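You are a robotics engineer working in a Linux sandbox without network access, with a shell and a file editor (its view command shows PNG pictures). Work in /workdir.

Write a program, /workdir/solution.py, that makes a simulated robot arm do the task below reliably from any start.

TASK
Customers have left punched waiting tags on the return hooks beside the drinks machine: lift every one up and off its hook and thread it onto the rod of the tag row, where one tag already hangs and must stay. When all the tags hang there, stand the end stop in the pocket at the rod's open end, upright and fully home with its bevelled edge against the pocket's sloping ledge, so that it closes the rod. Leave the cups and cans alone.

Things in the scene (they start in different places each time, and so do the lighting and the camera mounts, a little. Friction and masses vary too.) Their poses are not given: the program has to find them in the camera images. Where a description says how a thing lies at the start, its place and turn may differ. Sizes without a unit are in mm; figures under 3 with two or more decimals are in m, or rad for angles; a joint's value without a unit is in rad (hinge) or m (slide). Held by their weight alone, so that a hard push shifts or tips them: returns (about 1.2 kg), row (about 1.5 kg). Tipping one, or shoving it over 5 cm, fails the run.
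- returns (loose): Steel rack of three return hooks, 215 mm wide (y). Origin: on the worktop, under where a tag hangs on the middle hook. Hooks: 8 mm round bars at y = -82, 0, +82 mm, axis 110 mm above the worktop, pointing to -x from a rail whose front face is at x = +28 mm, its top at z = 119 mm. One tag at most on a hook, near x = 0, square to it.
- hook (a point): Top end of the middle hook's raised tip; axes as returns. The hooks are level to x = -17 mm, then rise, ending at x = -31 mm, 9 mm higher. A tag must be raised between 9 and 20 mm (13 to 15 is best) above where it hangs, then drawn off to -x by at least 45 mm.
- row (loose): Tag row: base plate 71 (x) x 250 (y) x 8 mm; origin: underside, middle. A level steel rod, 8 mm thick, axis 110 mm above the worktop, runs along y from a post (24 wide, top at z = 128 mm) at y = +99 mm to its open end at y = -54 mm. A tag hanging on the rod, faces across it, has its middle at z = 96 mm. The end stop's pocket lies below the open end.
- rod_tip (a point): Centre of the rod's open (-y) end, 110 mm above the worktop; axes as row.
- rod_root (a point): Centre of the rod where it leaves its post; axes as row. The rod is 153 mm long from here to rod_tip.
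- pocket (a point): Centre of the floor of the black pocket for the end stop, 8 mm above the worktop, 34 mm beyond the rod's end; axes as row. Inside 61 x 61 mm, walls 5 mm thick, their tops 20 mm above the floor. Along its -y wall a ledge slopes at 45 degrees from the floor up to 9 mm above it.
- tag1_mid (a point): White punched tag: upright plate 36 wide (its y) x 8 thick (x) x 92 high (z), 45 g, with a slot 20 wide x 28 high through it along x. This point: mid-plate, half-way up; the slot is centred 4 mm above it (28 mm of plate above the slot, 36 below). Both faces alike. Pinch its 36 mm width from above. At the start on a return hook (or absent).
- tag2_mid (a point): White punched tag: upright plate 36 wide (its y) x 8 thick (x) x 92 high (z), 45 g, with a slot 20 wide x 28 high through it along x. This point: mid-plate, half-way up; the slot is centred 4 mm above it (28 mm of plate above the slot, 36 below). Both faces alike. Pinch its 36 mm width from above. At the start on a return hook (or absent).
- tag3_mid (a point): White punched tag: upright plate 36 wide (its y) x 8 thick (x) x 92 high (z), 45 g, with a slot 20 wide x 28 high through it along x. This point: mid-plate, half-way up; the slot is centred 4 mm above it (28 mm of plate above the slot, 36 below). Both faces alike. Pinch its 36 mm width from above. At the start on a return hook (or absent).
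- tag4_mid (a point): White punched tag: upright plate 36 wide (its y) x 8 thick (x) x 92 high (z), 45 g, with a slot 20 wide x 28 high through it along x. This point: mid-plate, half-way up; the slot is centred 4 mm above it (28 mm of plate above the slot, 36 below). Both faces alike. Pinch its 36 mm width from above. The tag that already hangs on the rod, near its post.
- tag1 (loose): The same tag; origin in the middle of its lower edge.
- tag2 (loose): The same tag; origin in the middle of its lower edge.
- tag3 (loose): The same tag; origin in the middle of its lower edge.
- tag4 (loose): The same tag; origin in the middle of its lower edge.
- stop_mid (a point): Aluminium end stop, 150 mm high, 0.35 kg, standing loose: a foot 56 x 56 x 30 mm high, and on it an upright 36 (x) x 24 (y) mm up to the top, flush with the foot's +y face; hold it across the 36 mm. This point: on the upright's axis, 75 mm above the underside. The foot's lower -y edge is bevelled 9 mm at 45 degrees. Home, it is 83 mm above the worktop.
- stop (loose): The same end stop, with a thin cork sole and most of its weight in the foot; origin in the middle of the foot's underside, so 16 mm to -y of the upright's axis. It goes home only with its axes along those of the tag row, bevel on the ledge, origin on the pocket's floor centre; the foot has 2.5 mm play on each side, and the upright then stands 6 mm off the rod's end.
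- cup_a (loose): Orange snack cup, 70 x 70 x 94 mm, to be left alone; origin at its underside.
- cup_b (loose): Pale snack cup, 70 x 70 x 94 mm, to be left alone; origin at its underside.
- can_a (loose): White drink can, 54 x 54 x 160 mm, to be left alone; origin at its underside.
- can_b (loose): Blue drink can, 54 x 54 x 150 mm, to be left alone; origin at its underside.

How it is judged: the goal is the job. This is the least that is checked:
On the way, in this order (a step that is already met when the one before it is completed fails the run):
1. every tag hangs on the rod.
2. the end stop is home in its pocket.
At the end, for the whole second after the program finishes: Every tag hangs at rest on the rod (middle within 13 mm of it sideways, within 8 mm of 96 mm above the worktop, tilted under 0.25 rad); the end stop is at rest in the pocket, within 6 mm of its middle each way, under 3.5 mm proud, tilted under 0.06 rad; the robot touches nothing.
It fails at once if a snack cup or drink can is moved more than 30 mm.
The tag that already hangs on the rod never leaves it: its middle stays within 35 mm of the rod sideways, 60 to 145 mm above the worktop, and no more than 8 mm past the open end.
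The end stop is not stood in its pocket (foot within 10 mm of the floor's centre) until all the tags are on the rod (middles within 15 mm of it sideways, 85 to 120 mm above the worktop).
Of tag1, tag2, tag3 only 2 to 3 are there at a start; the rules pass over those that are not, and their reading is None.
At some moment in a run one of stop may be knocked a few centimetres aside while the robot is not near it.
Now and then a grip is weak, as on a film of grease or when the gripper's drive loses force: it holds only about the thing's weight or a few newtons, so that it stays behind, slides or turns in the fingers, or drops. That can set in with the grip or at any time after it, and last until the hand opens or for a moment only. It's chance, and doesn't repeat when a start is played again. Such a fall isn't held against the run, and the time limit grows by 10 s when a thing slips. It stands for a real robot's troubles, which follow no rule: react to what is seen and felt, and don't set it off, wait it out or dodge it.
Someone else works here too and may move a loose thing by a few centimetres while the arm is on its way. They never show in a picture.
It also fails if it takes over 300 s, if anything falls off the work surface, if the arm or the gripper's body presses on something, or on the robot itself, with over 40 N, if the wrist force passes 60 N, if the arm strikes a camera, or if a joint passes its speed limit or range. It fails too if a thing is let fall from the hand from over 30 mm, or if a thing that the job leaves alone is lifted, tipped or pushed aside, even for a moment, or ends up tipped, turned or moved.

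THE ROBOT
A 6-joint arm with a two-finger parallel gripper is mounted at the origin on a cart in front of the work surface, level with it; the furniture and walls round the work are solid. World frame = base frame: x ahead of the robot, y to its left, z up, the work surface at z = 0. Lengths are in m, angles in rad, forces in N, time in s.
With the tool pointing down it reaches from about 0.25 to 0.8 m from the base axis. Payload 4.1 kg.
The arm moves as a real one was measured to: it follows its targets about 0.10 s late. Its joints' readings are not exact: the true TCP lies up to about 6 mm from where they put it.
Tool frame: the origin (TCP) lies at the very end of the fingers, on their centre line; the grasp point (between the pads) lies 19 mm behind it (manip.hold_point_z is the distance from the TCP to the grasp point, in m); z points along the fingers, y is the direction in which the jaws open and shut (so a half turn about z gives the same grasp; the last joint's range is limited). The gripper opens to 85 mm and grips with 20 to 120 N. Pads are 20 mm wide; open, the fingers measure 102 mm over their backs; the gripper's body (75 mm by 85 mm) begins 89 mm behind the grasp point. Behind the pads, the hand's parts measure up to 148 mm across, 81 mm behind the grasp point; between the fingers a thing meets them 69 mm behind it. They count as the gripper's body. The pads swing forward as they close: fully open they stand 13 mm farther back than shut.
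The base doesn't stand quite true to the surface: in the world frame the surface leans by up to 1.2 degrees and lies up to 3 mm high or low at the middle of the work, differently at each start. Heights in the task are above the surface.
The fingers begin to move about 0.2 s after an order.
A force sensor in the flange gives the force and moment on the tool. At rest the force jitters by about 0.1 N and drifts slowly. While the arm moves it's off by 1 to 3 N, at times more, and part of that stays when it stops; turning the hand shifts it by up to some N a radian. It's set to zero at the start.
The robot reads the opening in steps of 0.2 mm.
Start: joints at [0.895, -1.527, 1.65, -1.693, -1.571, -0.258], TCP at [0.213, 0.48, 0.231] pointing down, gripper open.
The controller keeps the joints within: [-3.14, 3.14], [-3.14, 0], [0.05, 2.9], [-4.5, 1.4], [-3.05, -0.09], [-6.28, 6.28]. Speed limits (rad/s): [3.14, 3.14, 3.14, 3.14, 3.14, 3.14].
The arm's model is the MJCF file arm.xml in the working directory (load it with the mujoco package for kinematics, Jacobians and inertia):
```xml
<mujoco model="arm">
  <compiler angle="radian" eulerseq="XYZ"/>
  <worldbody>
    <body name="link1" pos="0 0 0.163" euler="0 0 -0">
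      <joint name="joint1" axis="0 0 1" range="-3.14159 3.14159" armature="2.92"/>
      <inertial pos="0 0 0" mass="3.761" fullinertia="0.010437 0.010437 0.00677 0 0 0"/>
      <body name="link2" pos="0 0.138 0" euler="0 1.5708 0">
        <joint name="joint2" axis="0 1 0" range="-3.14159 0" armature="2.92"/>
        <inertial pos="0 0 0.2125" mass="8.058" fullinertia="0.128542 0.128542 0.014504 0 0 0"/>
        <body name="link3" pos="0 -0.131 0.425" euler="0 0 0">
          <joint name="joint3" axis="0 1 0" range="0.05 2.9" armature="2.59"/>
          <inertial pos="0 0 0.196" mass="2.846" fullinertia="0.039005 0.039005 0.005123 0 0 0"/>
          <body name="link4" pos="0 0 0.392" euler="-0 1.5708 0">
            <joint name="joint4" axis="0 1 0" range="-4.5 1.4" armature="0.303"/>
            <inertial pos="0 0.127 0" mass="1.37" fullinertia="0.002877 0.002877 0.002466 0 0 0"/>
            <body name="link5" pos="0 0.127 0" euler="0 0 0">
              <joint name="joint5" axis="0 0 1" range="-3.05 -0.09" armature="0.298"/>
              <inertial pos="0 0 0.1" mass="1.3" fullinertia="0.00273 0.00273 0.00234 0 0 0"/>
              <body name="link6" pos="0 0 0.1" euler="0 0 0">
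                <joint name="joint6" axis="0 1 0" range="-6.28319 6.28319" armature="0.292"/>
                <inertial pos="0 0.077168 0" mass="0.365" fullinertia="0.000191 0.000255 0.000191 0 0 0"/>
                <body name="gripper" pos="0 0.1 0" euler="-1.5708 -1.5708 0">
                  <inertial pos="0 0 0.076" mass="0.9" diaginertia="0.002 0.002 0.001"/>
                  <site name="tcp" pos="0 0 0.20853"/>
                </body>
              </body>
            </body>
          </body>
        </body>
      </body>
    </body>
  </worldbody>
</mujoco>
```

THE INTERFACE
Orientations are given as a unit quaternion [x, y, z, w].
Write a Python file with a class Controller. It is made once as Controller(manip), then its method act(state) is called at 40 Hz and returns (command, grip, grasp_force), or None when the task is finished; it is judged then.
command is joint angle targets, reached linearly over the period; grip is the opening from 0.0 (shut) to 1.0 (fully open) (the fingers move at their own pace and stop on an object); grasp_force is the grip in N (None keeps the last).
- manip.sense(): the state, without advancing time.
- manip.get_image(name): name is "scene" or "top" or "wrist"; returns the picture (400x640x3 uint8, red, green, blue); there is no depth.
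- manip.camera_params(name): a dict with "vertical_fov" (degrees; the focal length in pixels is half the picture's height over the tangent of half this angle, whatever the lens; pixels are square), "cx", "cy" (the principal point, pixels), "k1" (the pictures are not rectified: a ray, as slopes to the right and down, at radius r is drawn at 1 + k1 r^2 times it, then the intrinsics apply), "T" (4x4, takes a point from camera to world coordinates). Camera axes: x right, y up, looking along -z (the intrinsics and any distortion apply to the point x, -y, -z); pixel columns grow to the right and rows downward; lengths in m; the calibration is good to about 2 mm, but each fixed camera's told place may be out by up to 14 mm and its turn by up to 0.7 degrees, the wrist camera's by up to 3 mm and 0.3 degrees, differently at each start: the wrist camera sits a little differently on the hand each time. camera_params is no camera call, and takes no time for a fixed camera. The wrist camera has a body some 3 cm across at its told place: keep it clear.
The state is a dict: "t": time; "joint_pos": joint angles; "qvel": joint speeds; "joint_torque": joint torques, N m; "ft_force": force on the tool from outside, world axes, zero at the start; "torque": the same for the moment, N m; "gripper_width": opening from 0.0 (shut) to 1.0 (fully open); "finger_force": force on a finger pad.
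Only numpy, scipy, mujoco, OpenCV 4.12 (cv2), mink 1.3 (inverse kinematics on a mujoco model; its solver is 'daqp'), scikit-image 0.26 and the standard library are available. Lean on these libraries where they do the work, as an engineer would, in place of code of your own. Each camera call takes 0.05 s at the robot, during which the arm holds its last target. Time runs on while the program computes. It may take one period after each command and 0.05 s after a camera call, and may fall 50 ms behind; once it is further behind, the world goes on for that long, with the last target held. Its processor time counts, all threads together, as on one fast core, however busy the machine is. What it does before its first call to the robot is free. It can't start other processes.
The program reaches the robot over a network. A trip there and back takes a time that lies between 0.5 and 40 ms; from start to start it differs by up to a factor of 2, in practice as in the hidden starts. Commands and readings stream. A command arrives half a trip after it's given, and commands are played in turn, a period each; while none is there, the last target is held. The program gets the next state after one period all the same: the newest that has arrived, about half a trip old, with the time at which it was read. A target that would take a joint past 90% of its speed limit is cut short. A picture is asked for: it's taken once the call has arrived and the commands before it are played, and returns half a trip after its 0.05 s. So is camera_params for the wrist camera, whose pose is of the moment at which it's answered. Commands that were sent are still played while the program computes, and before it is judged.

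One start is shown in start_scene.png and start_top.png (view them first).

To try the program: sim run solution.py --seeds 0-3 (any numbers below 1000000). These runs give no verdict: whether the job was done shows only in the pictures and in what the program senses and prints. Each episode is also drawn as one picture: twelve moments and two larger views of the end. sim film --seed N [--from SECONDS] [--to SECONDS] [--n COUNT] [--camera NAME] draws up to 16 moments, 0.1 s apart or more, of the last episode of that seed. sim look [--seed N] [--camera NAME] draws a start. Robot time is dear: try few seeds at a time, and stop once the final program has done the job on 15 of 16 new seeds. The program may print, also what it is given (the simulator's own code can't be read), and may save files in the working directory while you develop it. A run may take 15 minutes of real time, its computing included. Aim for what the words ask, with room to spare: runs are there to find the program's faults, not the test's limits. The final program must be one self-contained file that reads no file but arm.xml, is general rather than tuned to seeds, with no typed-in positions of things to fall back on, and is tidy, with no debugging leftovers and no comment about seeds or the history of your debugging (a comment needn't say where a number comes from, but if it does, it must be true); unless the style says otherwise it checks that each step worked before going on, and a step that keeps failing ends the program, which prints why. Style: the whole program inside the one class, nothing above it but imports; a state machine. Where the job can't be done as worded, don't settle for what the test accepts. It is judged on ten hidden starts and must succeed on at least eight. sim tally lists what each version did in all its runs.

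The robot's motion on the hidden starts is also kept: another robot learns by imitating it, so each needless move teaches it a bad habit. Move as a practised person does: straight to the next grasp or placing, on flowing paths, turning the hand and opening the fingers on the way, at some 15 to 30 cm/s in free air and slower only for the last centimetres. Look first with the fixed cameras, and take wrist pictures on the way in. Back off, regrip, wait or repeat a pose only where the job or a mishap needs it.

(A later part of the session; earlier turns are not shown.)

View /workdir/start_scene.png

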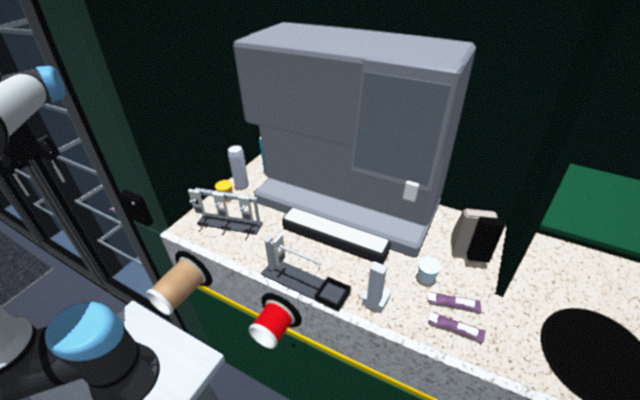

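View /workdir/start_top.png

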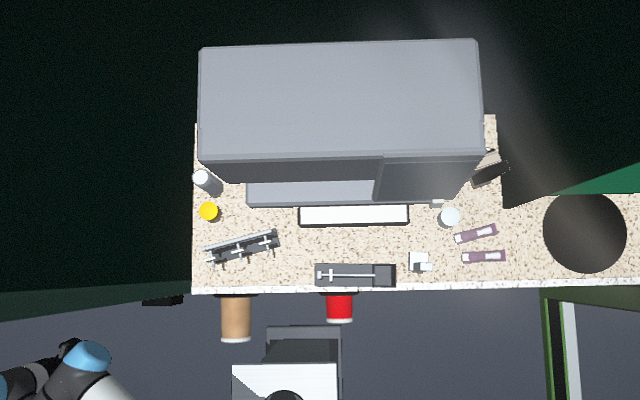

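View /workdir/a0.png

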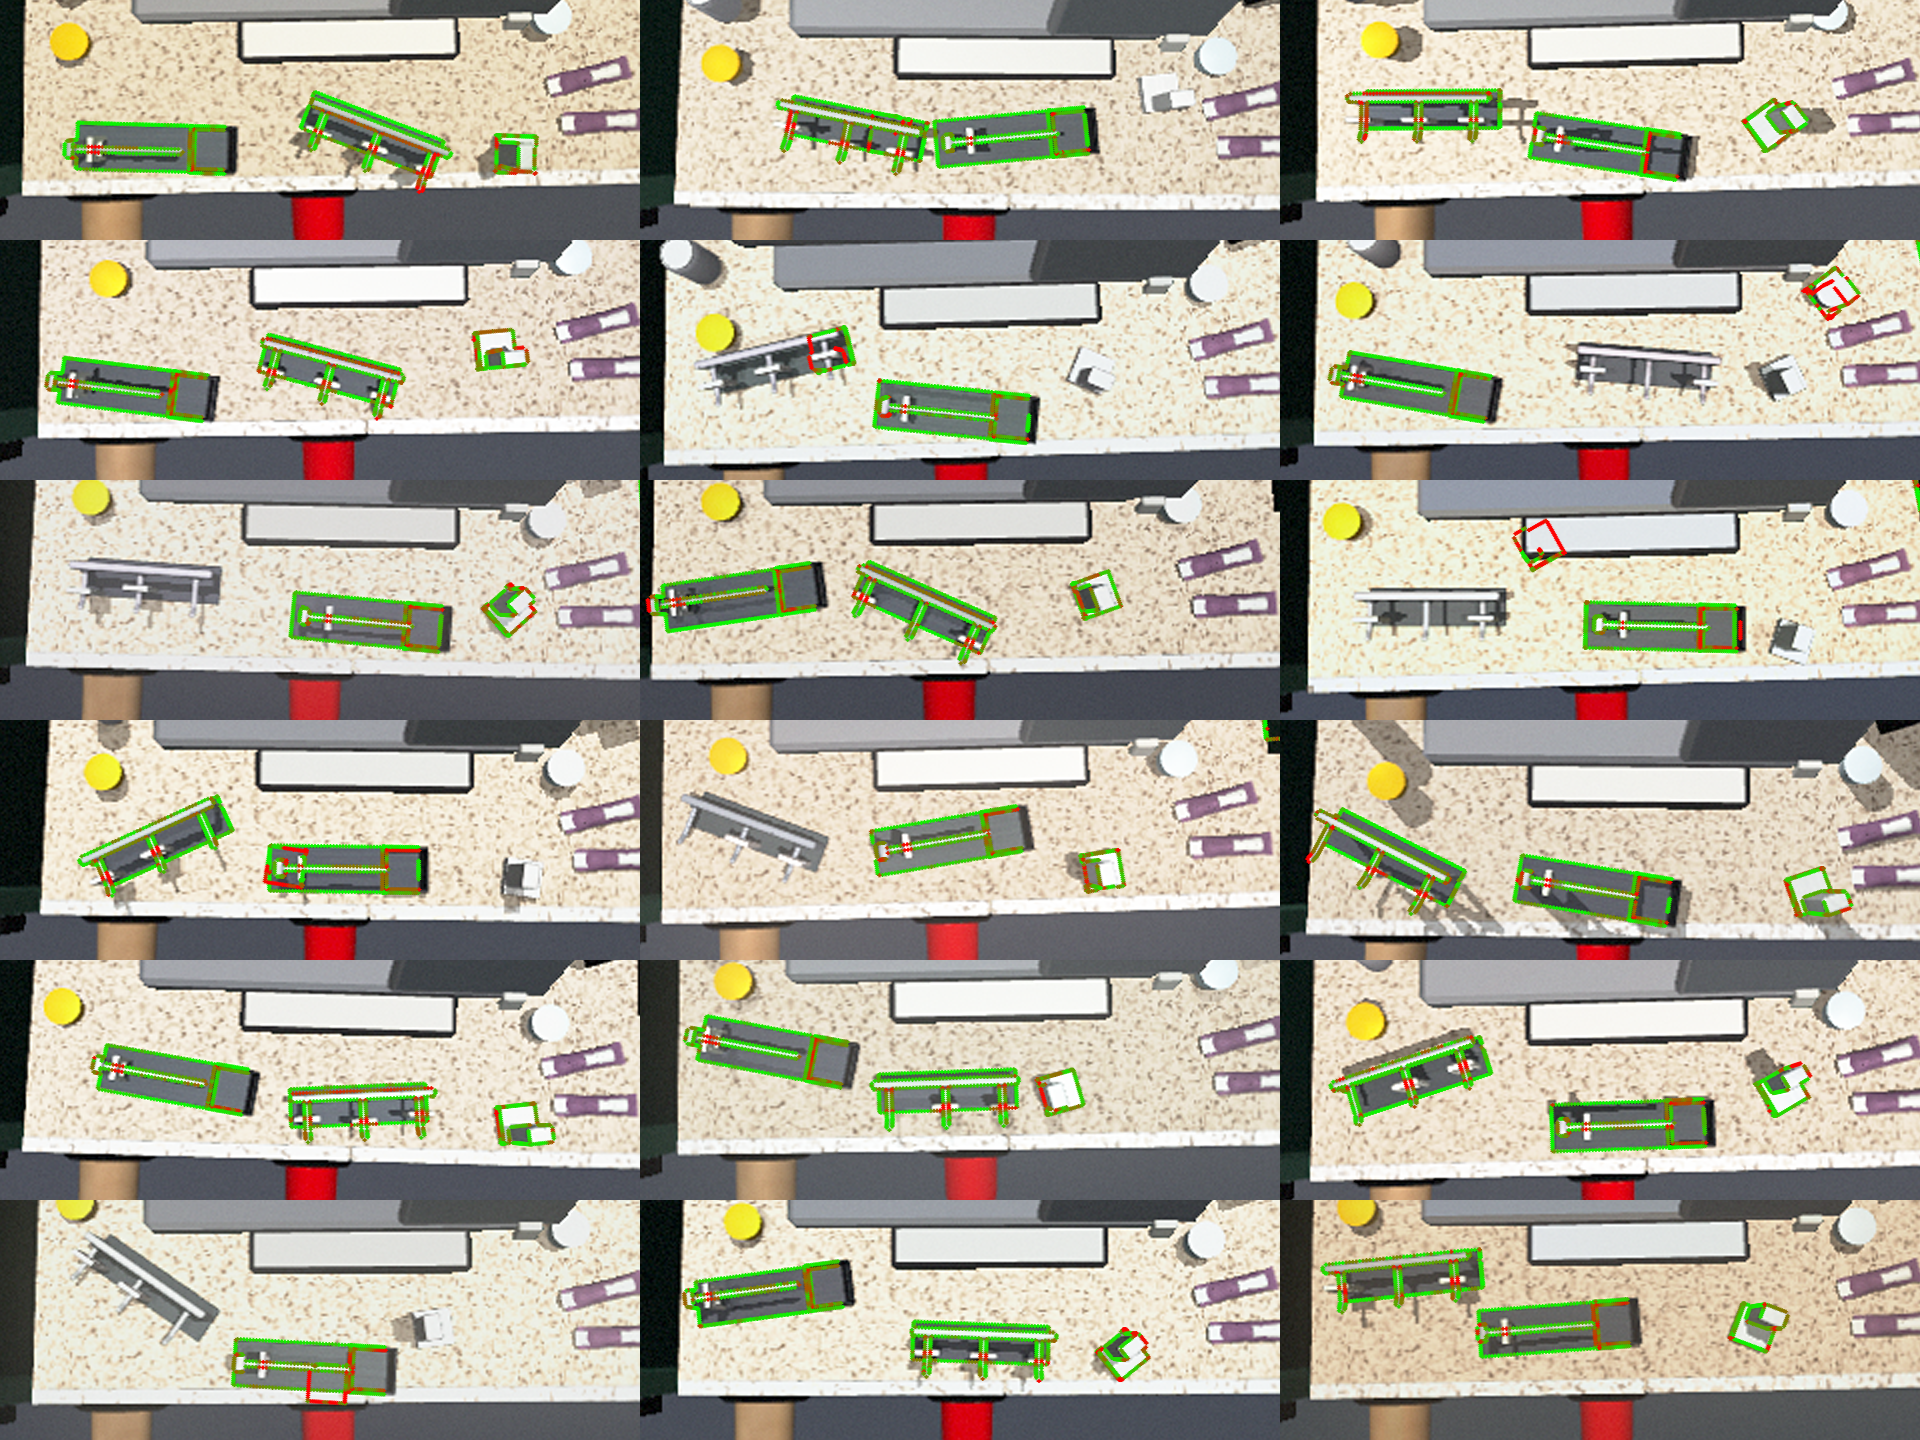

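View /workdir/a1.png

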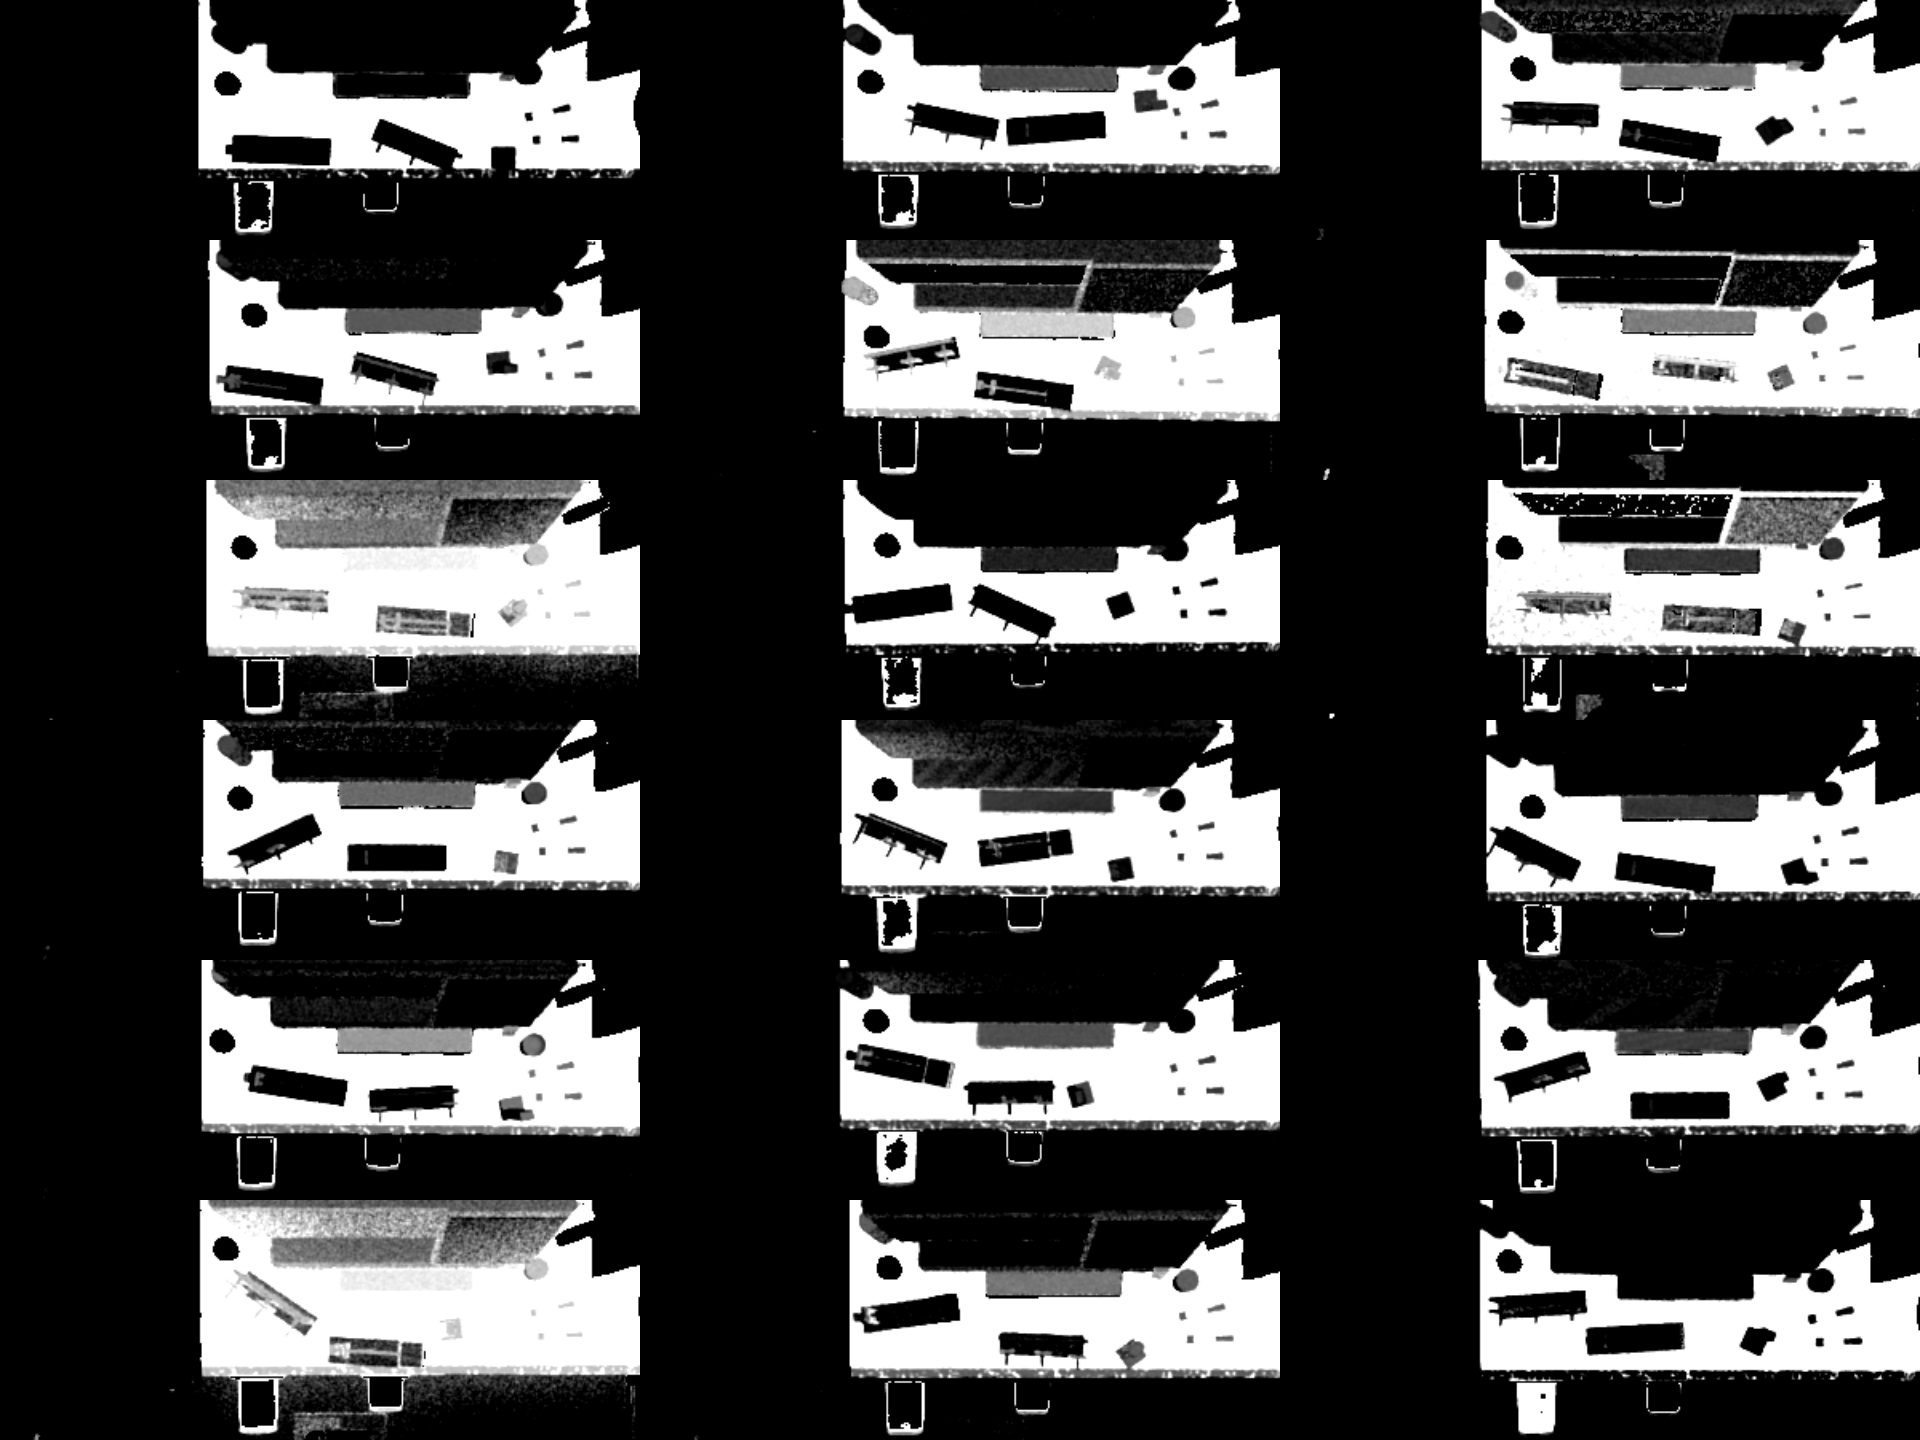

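```bash
cd /workdir; python3 - <<'E'
s=open('vis.py').read()
a=s.index('    def plan_view'); b=s.index('    def locate(')
s=s[:a]+'''    def islands(self, view, size, yaws, count, dark, avoid=()):
        """Level poses, within reach, at which a rectangle of this size stands out from a bright surround."""
        cell = 0.005
        x, y = np.meshgrid(np.arange(0.2, 0.8, cell), np.arange(-0.8, 0.8, cell), indexing="ij")
        ground = np.dstack([x, y, np.full_like(x, 0.01)])
        light, warmth = cv2.split(cv2.remap(view["features"], self.project(view, ground).astype(np.float32), None, cv2.INTER_LINEAR))
        brightest = light > np.percentile(light, 75)
        bright = np.clip(light - np.median(light[brightest]) + 1.2, 0, 0.8) / 0.8
        layer = bright if dark else np.clip(warmth - np.median(warmth[brightest]), -1.2, 0.3)
        u, v = np.meshgrid(*[np.arange(-28, 29) * cell] * 2, indexing="ij")
        scores = []
        for yaw in yaws:
            beyond = np.maximum(abs(u * np.cos(yaw) + v * np.sin(yaw)) - size[0] / 2, abs(v * np.cos(yaw) - u * np.sin(yaw)) - size[1] / 2)
            core, ring = beyond < 0, (beyond > 0.006) & (beyond < 0.024)
            scores.append(cv2.filter2D(layer, -1, ring / ring.sum() - core / core.sum()) * cv2.filter2D(bright, -1, ring / ring.sum()) ** 2)
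        best, turn = np.max(scores, 0), np.argmax(scores, 0)
        for name in avoid:
            local = (ground - self.poses[name][:3, 3]) @ self.poses[name][:3, :3]
            best[(abs(local[..., 0]) < 0.06) & (abs(local[..., 1]) < 0.13)] = 0
        self.dbg_best = best
        return [self.frame((x[i, j], y[i, j], 0), yaws[turn[i, j]])
                for i, j in peak_local_max(best, min_distance=int(size[1] / cell / 2), num_peaks=count, exclude_border=False)]

'''+s[b:]
open('vis.py','w').write(s)
s=open('t3.py').read()
s=s.replace("    g,w,dark=V.plan_view(top,.01)\n","").replace("V.islands(g,dark*(1-w)*.5+.5*(1-w),w,(.064,.225),np.arange(-np.pi/2,np.pi/2,np.pi/30),2)","V.islands(top,(.064,.225),np.arange(-np.pi/2,np.pi/2,np.pi/24),3,True); print('  isl',[round(float(V.dbg_best[int(round((p[0,3]-.2)/.005)),int(round((p[1,3]+.8)/.005))]),2) for p in c])")
s=s.replace("V.islands(g,(1-w)*(1-.7*dark),w,(.06,.06),[0,np.pi/4],4)","V.islands(top,(.06,.06),[0,np.pi/4],4,False,['row','returns']); w=np.clip(V.dbg_best,0,1); print('  isl',[(p[:2,3].round(2),round(float(V.dbg_best[int(round((p[0,3]-.2)/.005)),int(round((p[1,3]+.8)/.005))]),2)) for p in c])")
open('t3.py','w').write(s)
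E
python3 t3.py | sed 's/array//g' | cut -c1-170
cat > t4.py <<'E'
from t1 import *
d=ds[0]; cams={}
for c in ('top','scene'):
    V.poses={'row':V.frame((.471,-.245,.004),np.radians(5.1),0,.008),'returns':V.frame((.465,.007,.007),np.radians(-11.2),0,.008),'stop':V.frame((.541,-.467,.001),np.radians(96.7))}
    P=V.poses['row'].copy(); v=V.make_view(d[c][0],d[c][1],d[c][1]['T'],None,None)
    s=V.locate(['row','returns','stop'],v,[P],(.04,.04),[-.02,0,.02],.004,[.02]*3+[.012]*3); print(s)
    cams[c]=dict(d[c][1]); cams[c]['T']=P@np.linalg.inv(V.poses['row'])@d[c][1]['T']
pickle.dump(cams,open('cams0.pkl','wb'))
cv2.imwrite('a1.png',np.vstack([cv2.resize(d['scene'][0][0:300,220:520,::-1],None,fx=4,fy=4,interpolation=cv2.INTER_CUBIC),cv2.resize(d['top'][0][130:250,190:490,::-1],None,fx=4,fy=4,interpolation=cv2.INTER_CUBIC)]))
E
python3 t4.py
```

View /workdir/a0.png

View /workdir/a1.png

```text
  isl [0.65, 0.44, 0.41]
data/p0_0_921.pkl 0.1270751953125
  row [(0.76, ([0.424, 0.094]), -3), (0.76, ([0.424, 0.094]), -3), (0.51, ([0.424, 0.095]), 178), (0.52, ([0.424, 0.095]), 178)]
  returns [(0.65, ([ 0.419, -0.232]), -22), (0.65, ([ 0.419, -0.232]), -22), (0.41, ([ 0.456, -0.247]), 158), (0.41, ([ 0.457, -0.247]), 158)]
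  tags [0.7  0.82 0.48]
  isl [(([ 0.41, -0.46]), 0.73), (([ 0.53, -0.8 ]), 0.6), (([0.64, 0.1 ]), 0.47), (([ 0.59, -0.07]), 0.44)]
  stop [(0.66, ([ 0.404, -0.459]), -4), (0.4, ([ 0.404, -0.458]), 86), (0.42, ([ 0.404, -0.458]), -92), (0.32, ([ 0.573, -0.069]), 17)]
  stop [(0.61, ([ 0.421, -0.476]), 1), (0.61, ([ 0.42 , -0.477]), 3), (0.39, ([ 0.42 , -0.475]), 91)] 0.5259833335876465
  isl [0.65, 0.48, 0.36]
data/p0_1_922.pkl 0.12280726432800293
  row [(0.77, ([ 0.48 , -0.242]), 5), (0.77, ([ 0.479, -0.242]), 4), (0.54, ([ 0.479, -0.24 ]), -175), (0.76, ([ 0.479, -0.242]), 5)]
  returns [(0.67, ([0.473, 0.012]), -12), (0.67, ([0.473, 0.012]), -12), (0.67, ([0.473, 0.012]), -12), (0.4, ([0.515, 0.005]), 169)]
  tags [0.5 0.6 0.7]
  isl [(([ 0.55, -0.47]), 1.13), (([ 0.6 , -0.56]), 0.75), (([0.7 , 0.24]), 0.56), (([0.66, 0.09]), 0.53)]
  stop [(0.63, ([ 0.547, -0.464]), 100), (0.62, ([ 0.547, -0.465]), 101), (0.41, ([0.695, 0.223]), 160), (0.39, ([0.692, 0.228]), 134)]
  stop [(0.46, ([ 0.539, -0.471]), 100), (0.37, ([ 0.534, -0.471]), -82), (0.3, ([ 0.539, -0.47 ]), -171)] 0.5019605159759521
  isl [0.65, 0.57, 0.3]
data/p0_3_1480.pkl 0.12390494346618652
  row [(0.74, ([ 0.447, -0.176]), -10), (0.73, ([ 0.448, -0.176]), -10), (0.54, ([ 0.447, -0.176]), 170), (0.55, ([ 0.447, -0.176]), 170)]
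  returns [(0.69, ([0.494, 0.108]), -1), (0.69, ([0.495, 0.107]), -1), (0.69, ([0.494, 0.108]), -1), (0.5, ([0.536, 0.106]), 178)]
  tags [0.54 0.58 0.59]
  isl [(([ 0.48, -0.43]), 1.05), (([0.67, 0.08]), 0.44), (([0.67, 0.01]), 0.32), (([ 0.59, -0.08]), 0.3)]
  stop [(0.61, ([ 0.474, -0.426]), -145), (0.59, ([ 0.474, -0.426]), -149), (0.35, ([ 0.487, -0.452]), 24), (0.18, ([ 0.597, -0.076]), 68)]
  stop [(0.56, ([ 0.449, -0.42 ]), -151), (0.56, ([ 0.449, -0.42 ]), -154), (0.39, ([ 0.449, -0.418]), -139)] 0.5204658508300781
  isl [0.74, 0.58, 0.52]
data/p0_2_1482.pkl 0.12281680107116699
  row [(0.73, ([0.437, 0.113]), -7), (0.74, ([0.437, 0.113]), -7), (0.7, ([0.437, 0.113]), -7), (0.51, ([0.437, 0.115]), 172)]
  returns [(0.67, ([ 0.444, -0.181]), -16), (0.66, ([ 0.444, -0.181]), -16), (0.66, ([ 0.444, -0.181]), -16), (0.38, ([ 0.486, -0.193]), 165)]
  tags [0.72 0.47 0.46]
  isl [(([ 0.5 , -0.45]), 1.21), (([0.65, 0.08]), 0.5), (([ 0.63, -0.58]), 0.37), (([ 0.58, -0.09]), 0.35)]
  stop [(0.57, ([ 0.492, -0.447]), 94), (0.45, ([ 0.492, -0.446]), 5), (0.42, ([ 0.49 , -0.449]), -85), (0.32, ([ 0.582, -0.093]), 20)]
  stop [(0.52, ([ 0.488, -0.43 ]), 97), (0.49, ([ 0.482, -0.43 ]), -81), (0.28, ([ 0.477, -0.443]), 49)] 0.5106122493743896
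  isl [0.74, 0.52, 0.23]
data/p0_5_1488.pkl 0.1225433349609375
  row [(0.75, ([ 0.422, -0.162]), -8), (0.7, ([ 0.423, -0.162]), -8), (0.75, ([ 0.422, -0.162]), -8), (0.52, ([ 0.423, -0.161]), 172)]
  returns [(0.66, ([0.492, 0.103]), 11), (0.51, ([0.532, 0.111]), -169), (0.65, ([0.492, 0.103]), 11), (0.67, ([0.492, 0.103]), 11)]
  tags [0.52 0.79 0.7 ]
  isl [(([ 0.48, -0.37]), 0.72), (([0.67, 0.23]), 0.46), (([ 0.61, -0.56]), 0.33), (([ 0.62, -0.71]), 0.3)]
  stop [(0.51, ([ 0.476, -0.371]), 64), (0.43, ([ 0.619, -0.711]), 179), (0.47, ([ 0.622, -0.711]), 97), (0.39, ([ 0.617, -0.704]), 29)]
  stop [(0.59, ([ 0.488, -0.372]), 64), (0.44, ([ 0.487, -0.373]), -24), (0.5, ([ 0.488, -0.371]), 69)] 0.5144355297088623
  isl [0.67, 0.62, 0.24]
data/p0_4_1489.pkl 0.12189149856567383
  row [(0.75, ([0.454, 0.113]), -11), (0.76, ([0.454, 0.113]), -11), (0.51, ([0.455, 0.116]), 169), (0.5, ([0.454, 0.116]), 169)]
  returns [(0.64, ([ 0.458, -0.237]), -6), (0.64, ([ 0.458, -0.237]), -6), (0.64, ([ 0.458, -0.237]), -6), (0.44, ([ 0.5  , -0.241]), 173)]
  tags [0.65 0.49 0.48]
  isl [(([ 0.46, -0.45]), 0.83), (([ 0.58, -0.53]), 0.56), (([0.68, 0.2 ]), 0.34), (([0.66, 0.08]), 0.33)]
  stop [(0.61, ([ 0.454, -0.453]), 17), (0.6, ([ 0.452, -0.453]), 9), (0.39, ([0.673, 0.181]), 134), (0.45, ([ 0.46 , -0.449]), 45)]
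  stop [(0.62, ([ 0.457, -0.456]), 20), (0.61, ([ 0.456, -0.456]), 23), (0.41, ([ 0.455, -0.456]), -69)] 0.5109407901763916
  isl [0.58, 0.57, 0.26]
data/p0_6_1515.pkl 0.1225435733795166
  row [(0.65, ([ 0.445, -0.266]), -4), (0.65, ([ 0.445, -0.265]), -4), (0.45, ([ 0.445, -0.263]), 177), (0.44, ([ 0.445, -0.263]), 177)]
  returns [(0.67, ([0.48 , 0.085]), -3), (0.65, ([0.48 , 0.085]), -3), (0.66, ([0.48 , 0.085]), -3), (0.38, ([0.522, 0.083]), 178)]
  tags [0.47 0.4  0.5 ]
  isl [(([ 0.47, -0.48]), 0.78), (([0.65, 0.08]), 0.28), (([ 0.61, -0.54]), 0.27), (([ 0.45, -0.66]), 0.22)]
  stop [(0.61, ([ 0.469, -0.481]), -47), (0.4, ([ 0.473, -0.483]), -23), (0.52, ([ 0.468, -0.479]), -55), (0.29, ([ 0.44 , -0.652]), 17)]
  stop [(0.65, ([ 0.479, -0.465]), -51), (0.55, ([ 0.478, -0.464]), -56), (0.34, ([ 0.479, -0.466]), 45)] 0.5305275917053223
  isl [0.73, 0.62, 0.3]
data/p0_8_1518.pkl 0.12372541427612305
  row [(0.69, ([0.49 , 0.141]), 8), (0.72, ([0.49 , 0.142]), 8), (0.7, ([0.49 , 0.141]), 8), (0.48, ([0.49 , 0.141]), -172)]
  returns [(0.67, ([ 0.451, -0.127]), -24), (0.68, ([ 0.451, -0.127]), -25), (0.68, ([ 0.452, -0.126]), -25), (0.37, ([ 0.491, -0.144]), 155)]
  tags [0.64 0.5  0.7 ]
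  isl [(([ 0.49, -0.4 ]), 1.18), (([ 0.58, -0.37]), 0.37), (([0.65, 0.09]), 0.36), (([ 0.6 , -0.08]), 0.36)]
  stop [(0.68, ([ 0.486, -0.402]), 17), (0.51, ([ 0.491, -0.397]), 41), (0.42, ([ 0.49 , -0.398]), 114), (0.3, ([ 0.594, -0.08 ]), 179)]
  stop [(0.53, ([ 0.466, -0.401]), 20), (0.39, ([ 0.463, -0.401]), -71), (0.4, ([ 0.469, -0.4  ]), 108)] 0.5193915367126465
  isl [0.61, 0.6, 0.26]
data/p0_7_1521.pkl 0.12259149551391602
  row [(0.68, ([ 0.45 , -0.281]), -3), (0.71, ([ 0.45 , -0.281]), -3), (0.54, ([ 0.45, -0.28]), 177), (0.53, ([ 0.45, -0.28]), 177)]
  returns [(0.64, ([0.471, 0.077]), -2), (0.65, ([0.471, 0.077]), -2), (0.63, ([0.471, 0.077]), -2), (0.41, ([0.513, 0.075]), 178)]
  tags [0.51 0.45 0.54]
  isl [(([ 0.43, -0.48]), 0.75), (([ 0.63, -0.58]), 0.59), (([ 0.6 , -0.09]), 0.44), (([ 0.59, -0.37]), 0.36)]
  stop [(0.6, ([ 0.422, -0.478]), -17), (0.51, ([ 0.421, -0.479]), -23), (0.57, ([ 0.423, -0.478]), -12), (0.38, ([ 0.583, -0.088]), 26)]
  stop [(0.61, ([ 0.438, -0.474]), -15), (0.6, ([ 0.437, -0.475]), -19), (0.55, ([ 0.437, -0.475]), -12)] 0.509774923324585
  isl [0.68, 0.6, 0.25]
data/p0_9_1524.pkl 0.12578272819519043
  row [(0.66, ([ 0.455, -0.194]), 0), (0.67, ([ 0.455, -0.194]), -1), (0.68, ([ 0.455, -0.194]), -1), (0.47, ([ 0.455, -0.193]), 180)]
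  returns [(0.72, ([0.477, 0.092]), 25), (0.72, ([0.477, 0.093]), 25), (0.46, ([0.515, 0.11 ]), -155), (0.46, ([0.515, 0.11 ]), -156)]
  tags [0.48 0.62 0.25]
  isl [(([ 0.45, -0.47]), 0.86), (([ 0.61, -0.54]), 0.61), (([0.67, 0.09]), 0.46), (([ 0.66, -0.72]), 0.3)]
  stop [(0.71, ([ 0.444, -0.463]), -6), (0.68, ([ 0.444, -0.463]), -8), (0.46, ([ 0.654, -0.717]), 110), (0.37, ([ 0.653, -0.718]), 17)]
  stop [(0.64, ([ 0.429, -0.462]), -3), (0.63, ([ 0.429, -0.463]), -2), (0.36, ([ 0.429, -0.461]), 85)] 0.5352160930633545
  isl [0.56, 0.56, 0.54]
data/p0_10_1547.pkl 0.12189197540283203
  row [(0.64, ([ 0.482, -0.169]), 8), (0.66, ([ 0.482, -0.169]), 8), (0.66, ([ 0.482, -0.169]), 8), (0.46, ([ 0.482, -0.17 ]), -172)]
  returns [(0.71, ([0.484, 0.144]), -22), (0.71, ([0.484, 0.144]), -22), (0.71, ([0.484, 0.144]), -22), (0.46, ([0.523, 0.129]), 158)]
  tags [0.28 0.48 0.5 ]
  isl [(([ 0.43, -0.4 ]), 0.9), (([ 0.59, -0.53]), 0.63), (([0.65, 0.09]), 0.53), (([ 0.6 , -0.08]), 0.43)]
  stop [(0.56, ([ 0.427, -0.403]), 7), (0.58, ([ 0.428, -0.403]), 10), (0.34, ([ 0.435, -0.402]), 43), (0.3, ([ 0.599, -0.531]), 106)]
  stop [(0.58, ([ 0.438, -0.401]), 9), (0.39, ([ 0.439, -0.401]), 98), (0.38, ([ 0.433, -0.402]), -81)] 0.5302119255065918
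  isl [0.55, 0.5, 0.35]
data/p0_11_1550.pkl 0.12358355522155762
  row [(0.69, ([ 0.417, -0.164]), -9), (0.66, ([ 0.418, -0.164]), -9), (0.68, ([ 0.418, -0.164]), -9), (0.47, ([ 0.418, -0.164]), 172)]
  returns [(0.67, ([0.446, 0.161]), -25), (0.68, ([0.446, 0.161]), -26), (0.67, ([0.446, 0.161]), -25), (0.47, ([0.484, 0.143]), 154)]
  tags [0.28 0.6  0.64]
  isl [(([ 0.42, -0.49]), 0.89), (([0.64, 0.08]), 0.5), (([0.64, 0.01]), 0.35), (([ 0.56, -0.36]), 0.34)]
  stop [(0.61, ([ 0.42 , -0.489]), 108), (0.39, ([ 0.418, -0.488]), 21), (0.59, ([ 0.42 , -0.487]), 106), (0.26, ([ 0.57 , -0.363]), 70)]
  stop [(0.55, ([ 0.423, -0.491]), 107), (0.48, ([ 0.423, -0.491]), 101), (0.39, ([ 0.419, -0.494]), -77)] 0.5253353118896484
  isl [0.72, 0.5, 0.38]
data/p0_12_1553.pkl 0.11830401420593262
  row [(0.71, ([0.484, 0.052]), -9), (0.71, ([0.484, 0.052]), -9), (0.7, ([0.484, 0.052]), -9), (0.47, ([0.485, 0.054]), 171)]
  returns [(0.66, ([ 0.431, -0.232]), 3), (0.64, ([ 0.431, -0.232]), 3), (0.65, ([ 0.431, -0.232]), 3), (0.38, ([ 0.473, -0.23 ]), -176)]
  tags [0.76 0.43 0.41]
  isl [(([ 0.43, -0.48]), 0.89), (([ 0.59, -0.53]), 0.68), (([0.65, 0.09]), 0.45), (([ 0.64, -0.71]), 0.3)]
  stop [(0.65, ([ 0.428, -0.48 ]), 95), (0.66, ([ 0.428, -0.48 ]), 98), (0.5, ([ 0.635, -0.708]), 97), (0.5, ([ 0.635, -0.708]), 102)]
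  stop [(0.6, ([ 0.432, -0.495]), 98), (0.55, ([ 0.428, -0.496]), -82), (0.56, ([ 0.432, -0.494]), 99)] 0.5010428428649902
  isl [0.62, 0.5, 0.43]
data/p0_13_1556.pkl 0.12205362319946289
  row [(0.67, ([0.535, 0.136]), -12), (0.68, ([0.535, 0.136]), -12), (0.44, ([0.535, 0.136]), 168), (0.44, ([0.535, 0.136]), 169)]
  returns [(0.72, ([ 0.448, -0.129]), 1), (0.72, ([ 0.448, -0.129]), 1), (0.72, ([ 0.448, -0.129]), 1), (0.33, ([ 0.49 , -0.128]), -179)]
  tags [0.37 0.75 0.61]
  isl [(([ 0.47, -0.3 ]), 1.18), (([0.66, 0.1 ]), 0.48), (([ 0.64, -0.56]), 0.43), (([ 0.61, -0.07]), 0.37)]
  stop [(0.59, ([ 0.464, -0.303]), 14), (0.51, ([ 0.463, -0.299]), -73), (0.42, ([ 0.462, -0.301]), 105), (0.25, ([ 0.648, -0.549]), 4)]
  stop [(0.64, ([ 0.45 , -0.309]), 17), (0.63, ([ 0.45, -0.31]), 19), (0.41, ([ 0.449, -0.308]), -161)] 0.5240654945373535
  isl [0.63, 0.46, 0.45]
data/p0_14_1581.pkl 0.1208350658416748
  row [(0.67, ([ 0.435, -0.201]), 1), (0.65, ([ 0.435, -0.201]), 1), (0.66, ([ 0.435, -0.201]), 1), (0.46, ([ 0.434, -0.2  ]), -179)]
  returns [(0.73, ([0.495, 0.123]), 17), (0.73, ([0.495, 0.124]), 17), (0.73, ([0.495, 0.124]), 17), (0.43, ([0.536, 0.136]), -163)]
  tags [0.08 0.65 0.62]
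  isl [(([ 0.49, -0.43]), 0.9), (([ 0.6 , -0.53]), 0.66), (([0.65, 0.1 ]), 0.62), (([0.65, 0.03]), 0.38)]
  stop [(0.64, ([ 0.482, -0.43 ]), -63), (0.5, ([ 0.482, -0.432]), 25), (0.45, ([ 0.482, -0.431]), 117), (0.31, ([ 0.6  , -0.531]), 38)]
  stop [(0.52, ([ 0.479, -0.429]), -67), (0.38, ([ 0.485, -0.428]), 112), (0.31, ([ 0.478, -0.432]), -51)] 0.5346992015838623
  isl [0.58, 0.54, 0.18]
data/p0_15_1584.pkl 0.12368464469909668
  row [(0.61, ([ 0.418, -0.146]), -3), (0.61, ([ 0.418, -0.147]), -4), (0.41, ([ 0.418, -0.147]), 177), (0.37, ([ 0.417, -0.17 ]), 177)]
  returns [(0.71, ([0.524, 0.118]), -34), (0.7, ([0.524, 0.118]), -34), (0.49, ([0.559, 0.094]), 145), (0.49, ([0.559, 0.094]), 145)]
  tags [0.4  0.45 0.3 ]
  isl [(([ 0.48, -0.33]), 0.63), (([0.66, 0.09]), 0.3), (([ 0.62, -0.54]), 0.28), (([0.8 , 0.24]), 0.18)]
  stop [(0.59, ([ 0.475, -0.327]), 5), (0.44, ([ 0.471, -0.327]), -87), (0.39, ([ 0.476, -0.326]), 93), (0.25, ([ 0.617, -0.544]), 110)]
  stop [(0.41, ([ 0.466, -0.342]), 10), (0.36, ([ 0.468, -0.339]), 98), (0.34, ([ 0.466, -0.341]), -169)] 0.5274941921234131
  isl [0.7, 0.55, 0.26]
data/p0_16_1587.pkl 0.12064266204833984
  row [(0.71, ([0.516, 0.121]), 7), (0.73, ([0.516, 0.121]), 7), (0.71, ([0.516, 0.122]), 7), (0.5, ([0.515, 0.123]), -171)]
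  returns [(0.73, ([ 0.415, -0.204]), -3), (0.73, ([ 0.415, -0.204]), -2), (0.73, ([ 0.415, -0.204]), -2), (0.4, ([ 0.456, -0.205]), 178)]
  tags [0.81 0.79 0.55]
  isl [(([ 0.43, -0.43]), 0.76), (([ 0.6 , -0.57]), 0.59), (([0.64, 0.08]), 0.4), (([ 0.57, -0.09]), 0.31)]
  stop [(0.56, ([ 0.417, -0.428]), -51), (0.55, ([ 0.417, -0.428]), -55), (0.38, ([ 0.423, -0.427]), -23), (0.33, ([ 0.573, -0.095]), 19)]
  stop [(0.57, ([ 0.425, -0.408]), -55), (0.55, ([ 0.424, -0.407]), -58), (0.37, ([ 0.437, -0.414]), -10)] 0.5075700283050537
  isl [0.66, 0.63, 0.4]
data/p0_17_1594.pkl 0.12095904350280762
  row [(0.66, ([ 0.453, -0.092]), 3), (0.66, ([ 0.453, -0.092]), 3), (0.44, ([ 0.454, -0.112]), -177), (0.45, ([ 0.454, -0.112]), -177)]
  returns [(0.7, ([0.518, 0.136]), 5), (0.69, ([0.518, 0.136]), 5), (0.43, ([0.559, 0.14 ]), -176), (0.69, ([0.518, 0.136]), 5)]
  tags [0.4  0.1  0.52]
  isl [(([ 0.45, -0.39]), 1.12), (([ 0.6 , -0.55]), 0.6), (([0.64, 0.1 ]), 0.46), (([ 0.59, -0.08]), 0.42)]
  stop [(0.67, ([ 0.447, -0.389]), -114), (0.55, ([ 0.448, -0.389]), -22), (0.67, ([ 0.447, -0.389]), -114), (0.3, ([ 0.578, -0.076]), 176)]
  stop [(0.55, ([ 0.465, -0.388]), -115), (0.49, ([ 0.466, -0.387]), 159), (0.53, ([ 0.465, -0.387]), -122)] 0.5171113014221191
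0.6972994096308898
0.47560347687540255
```

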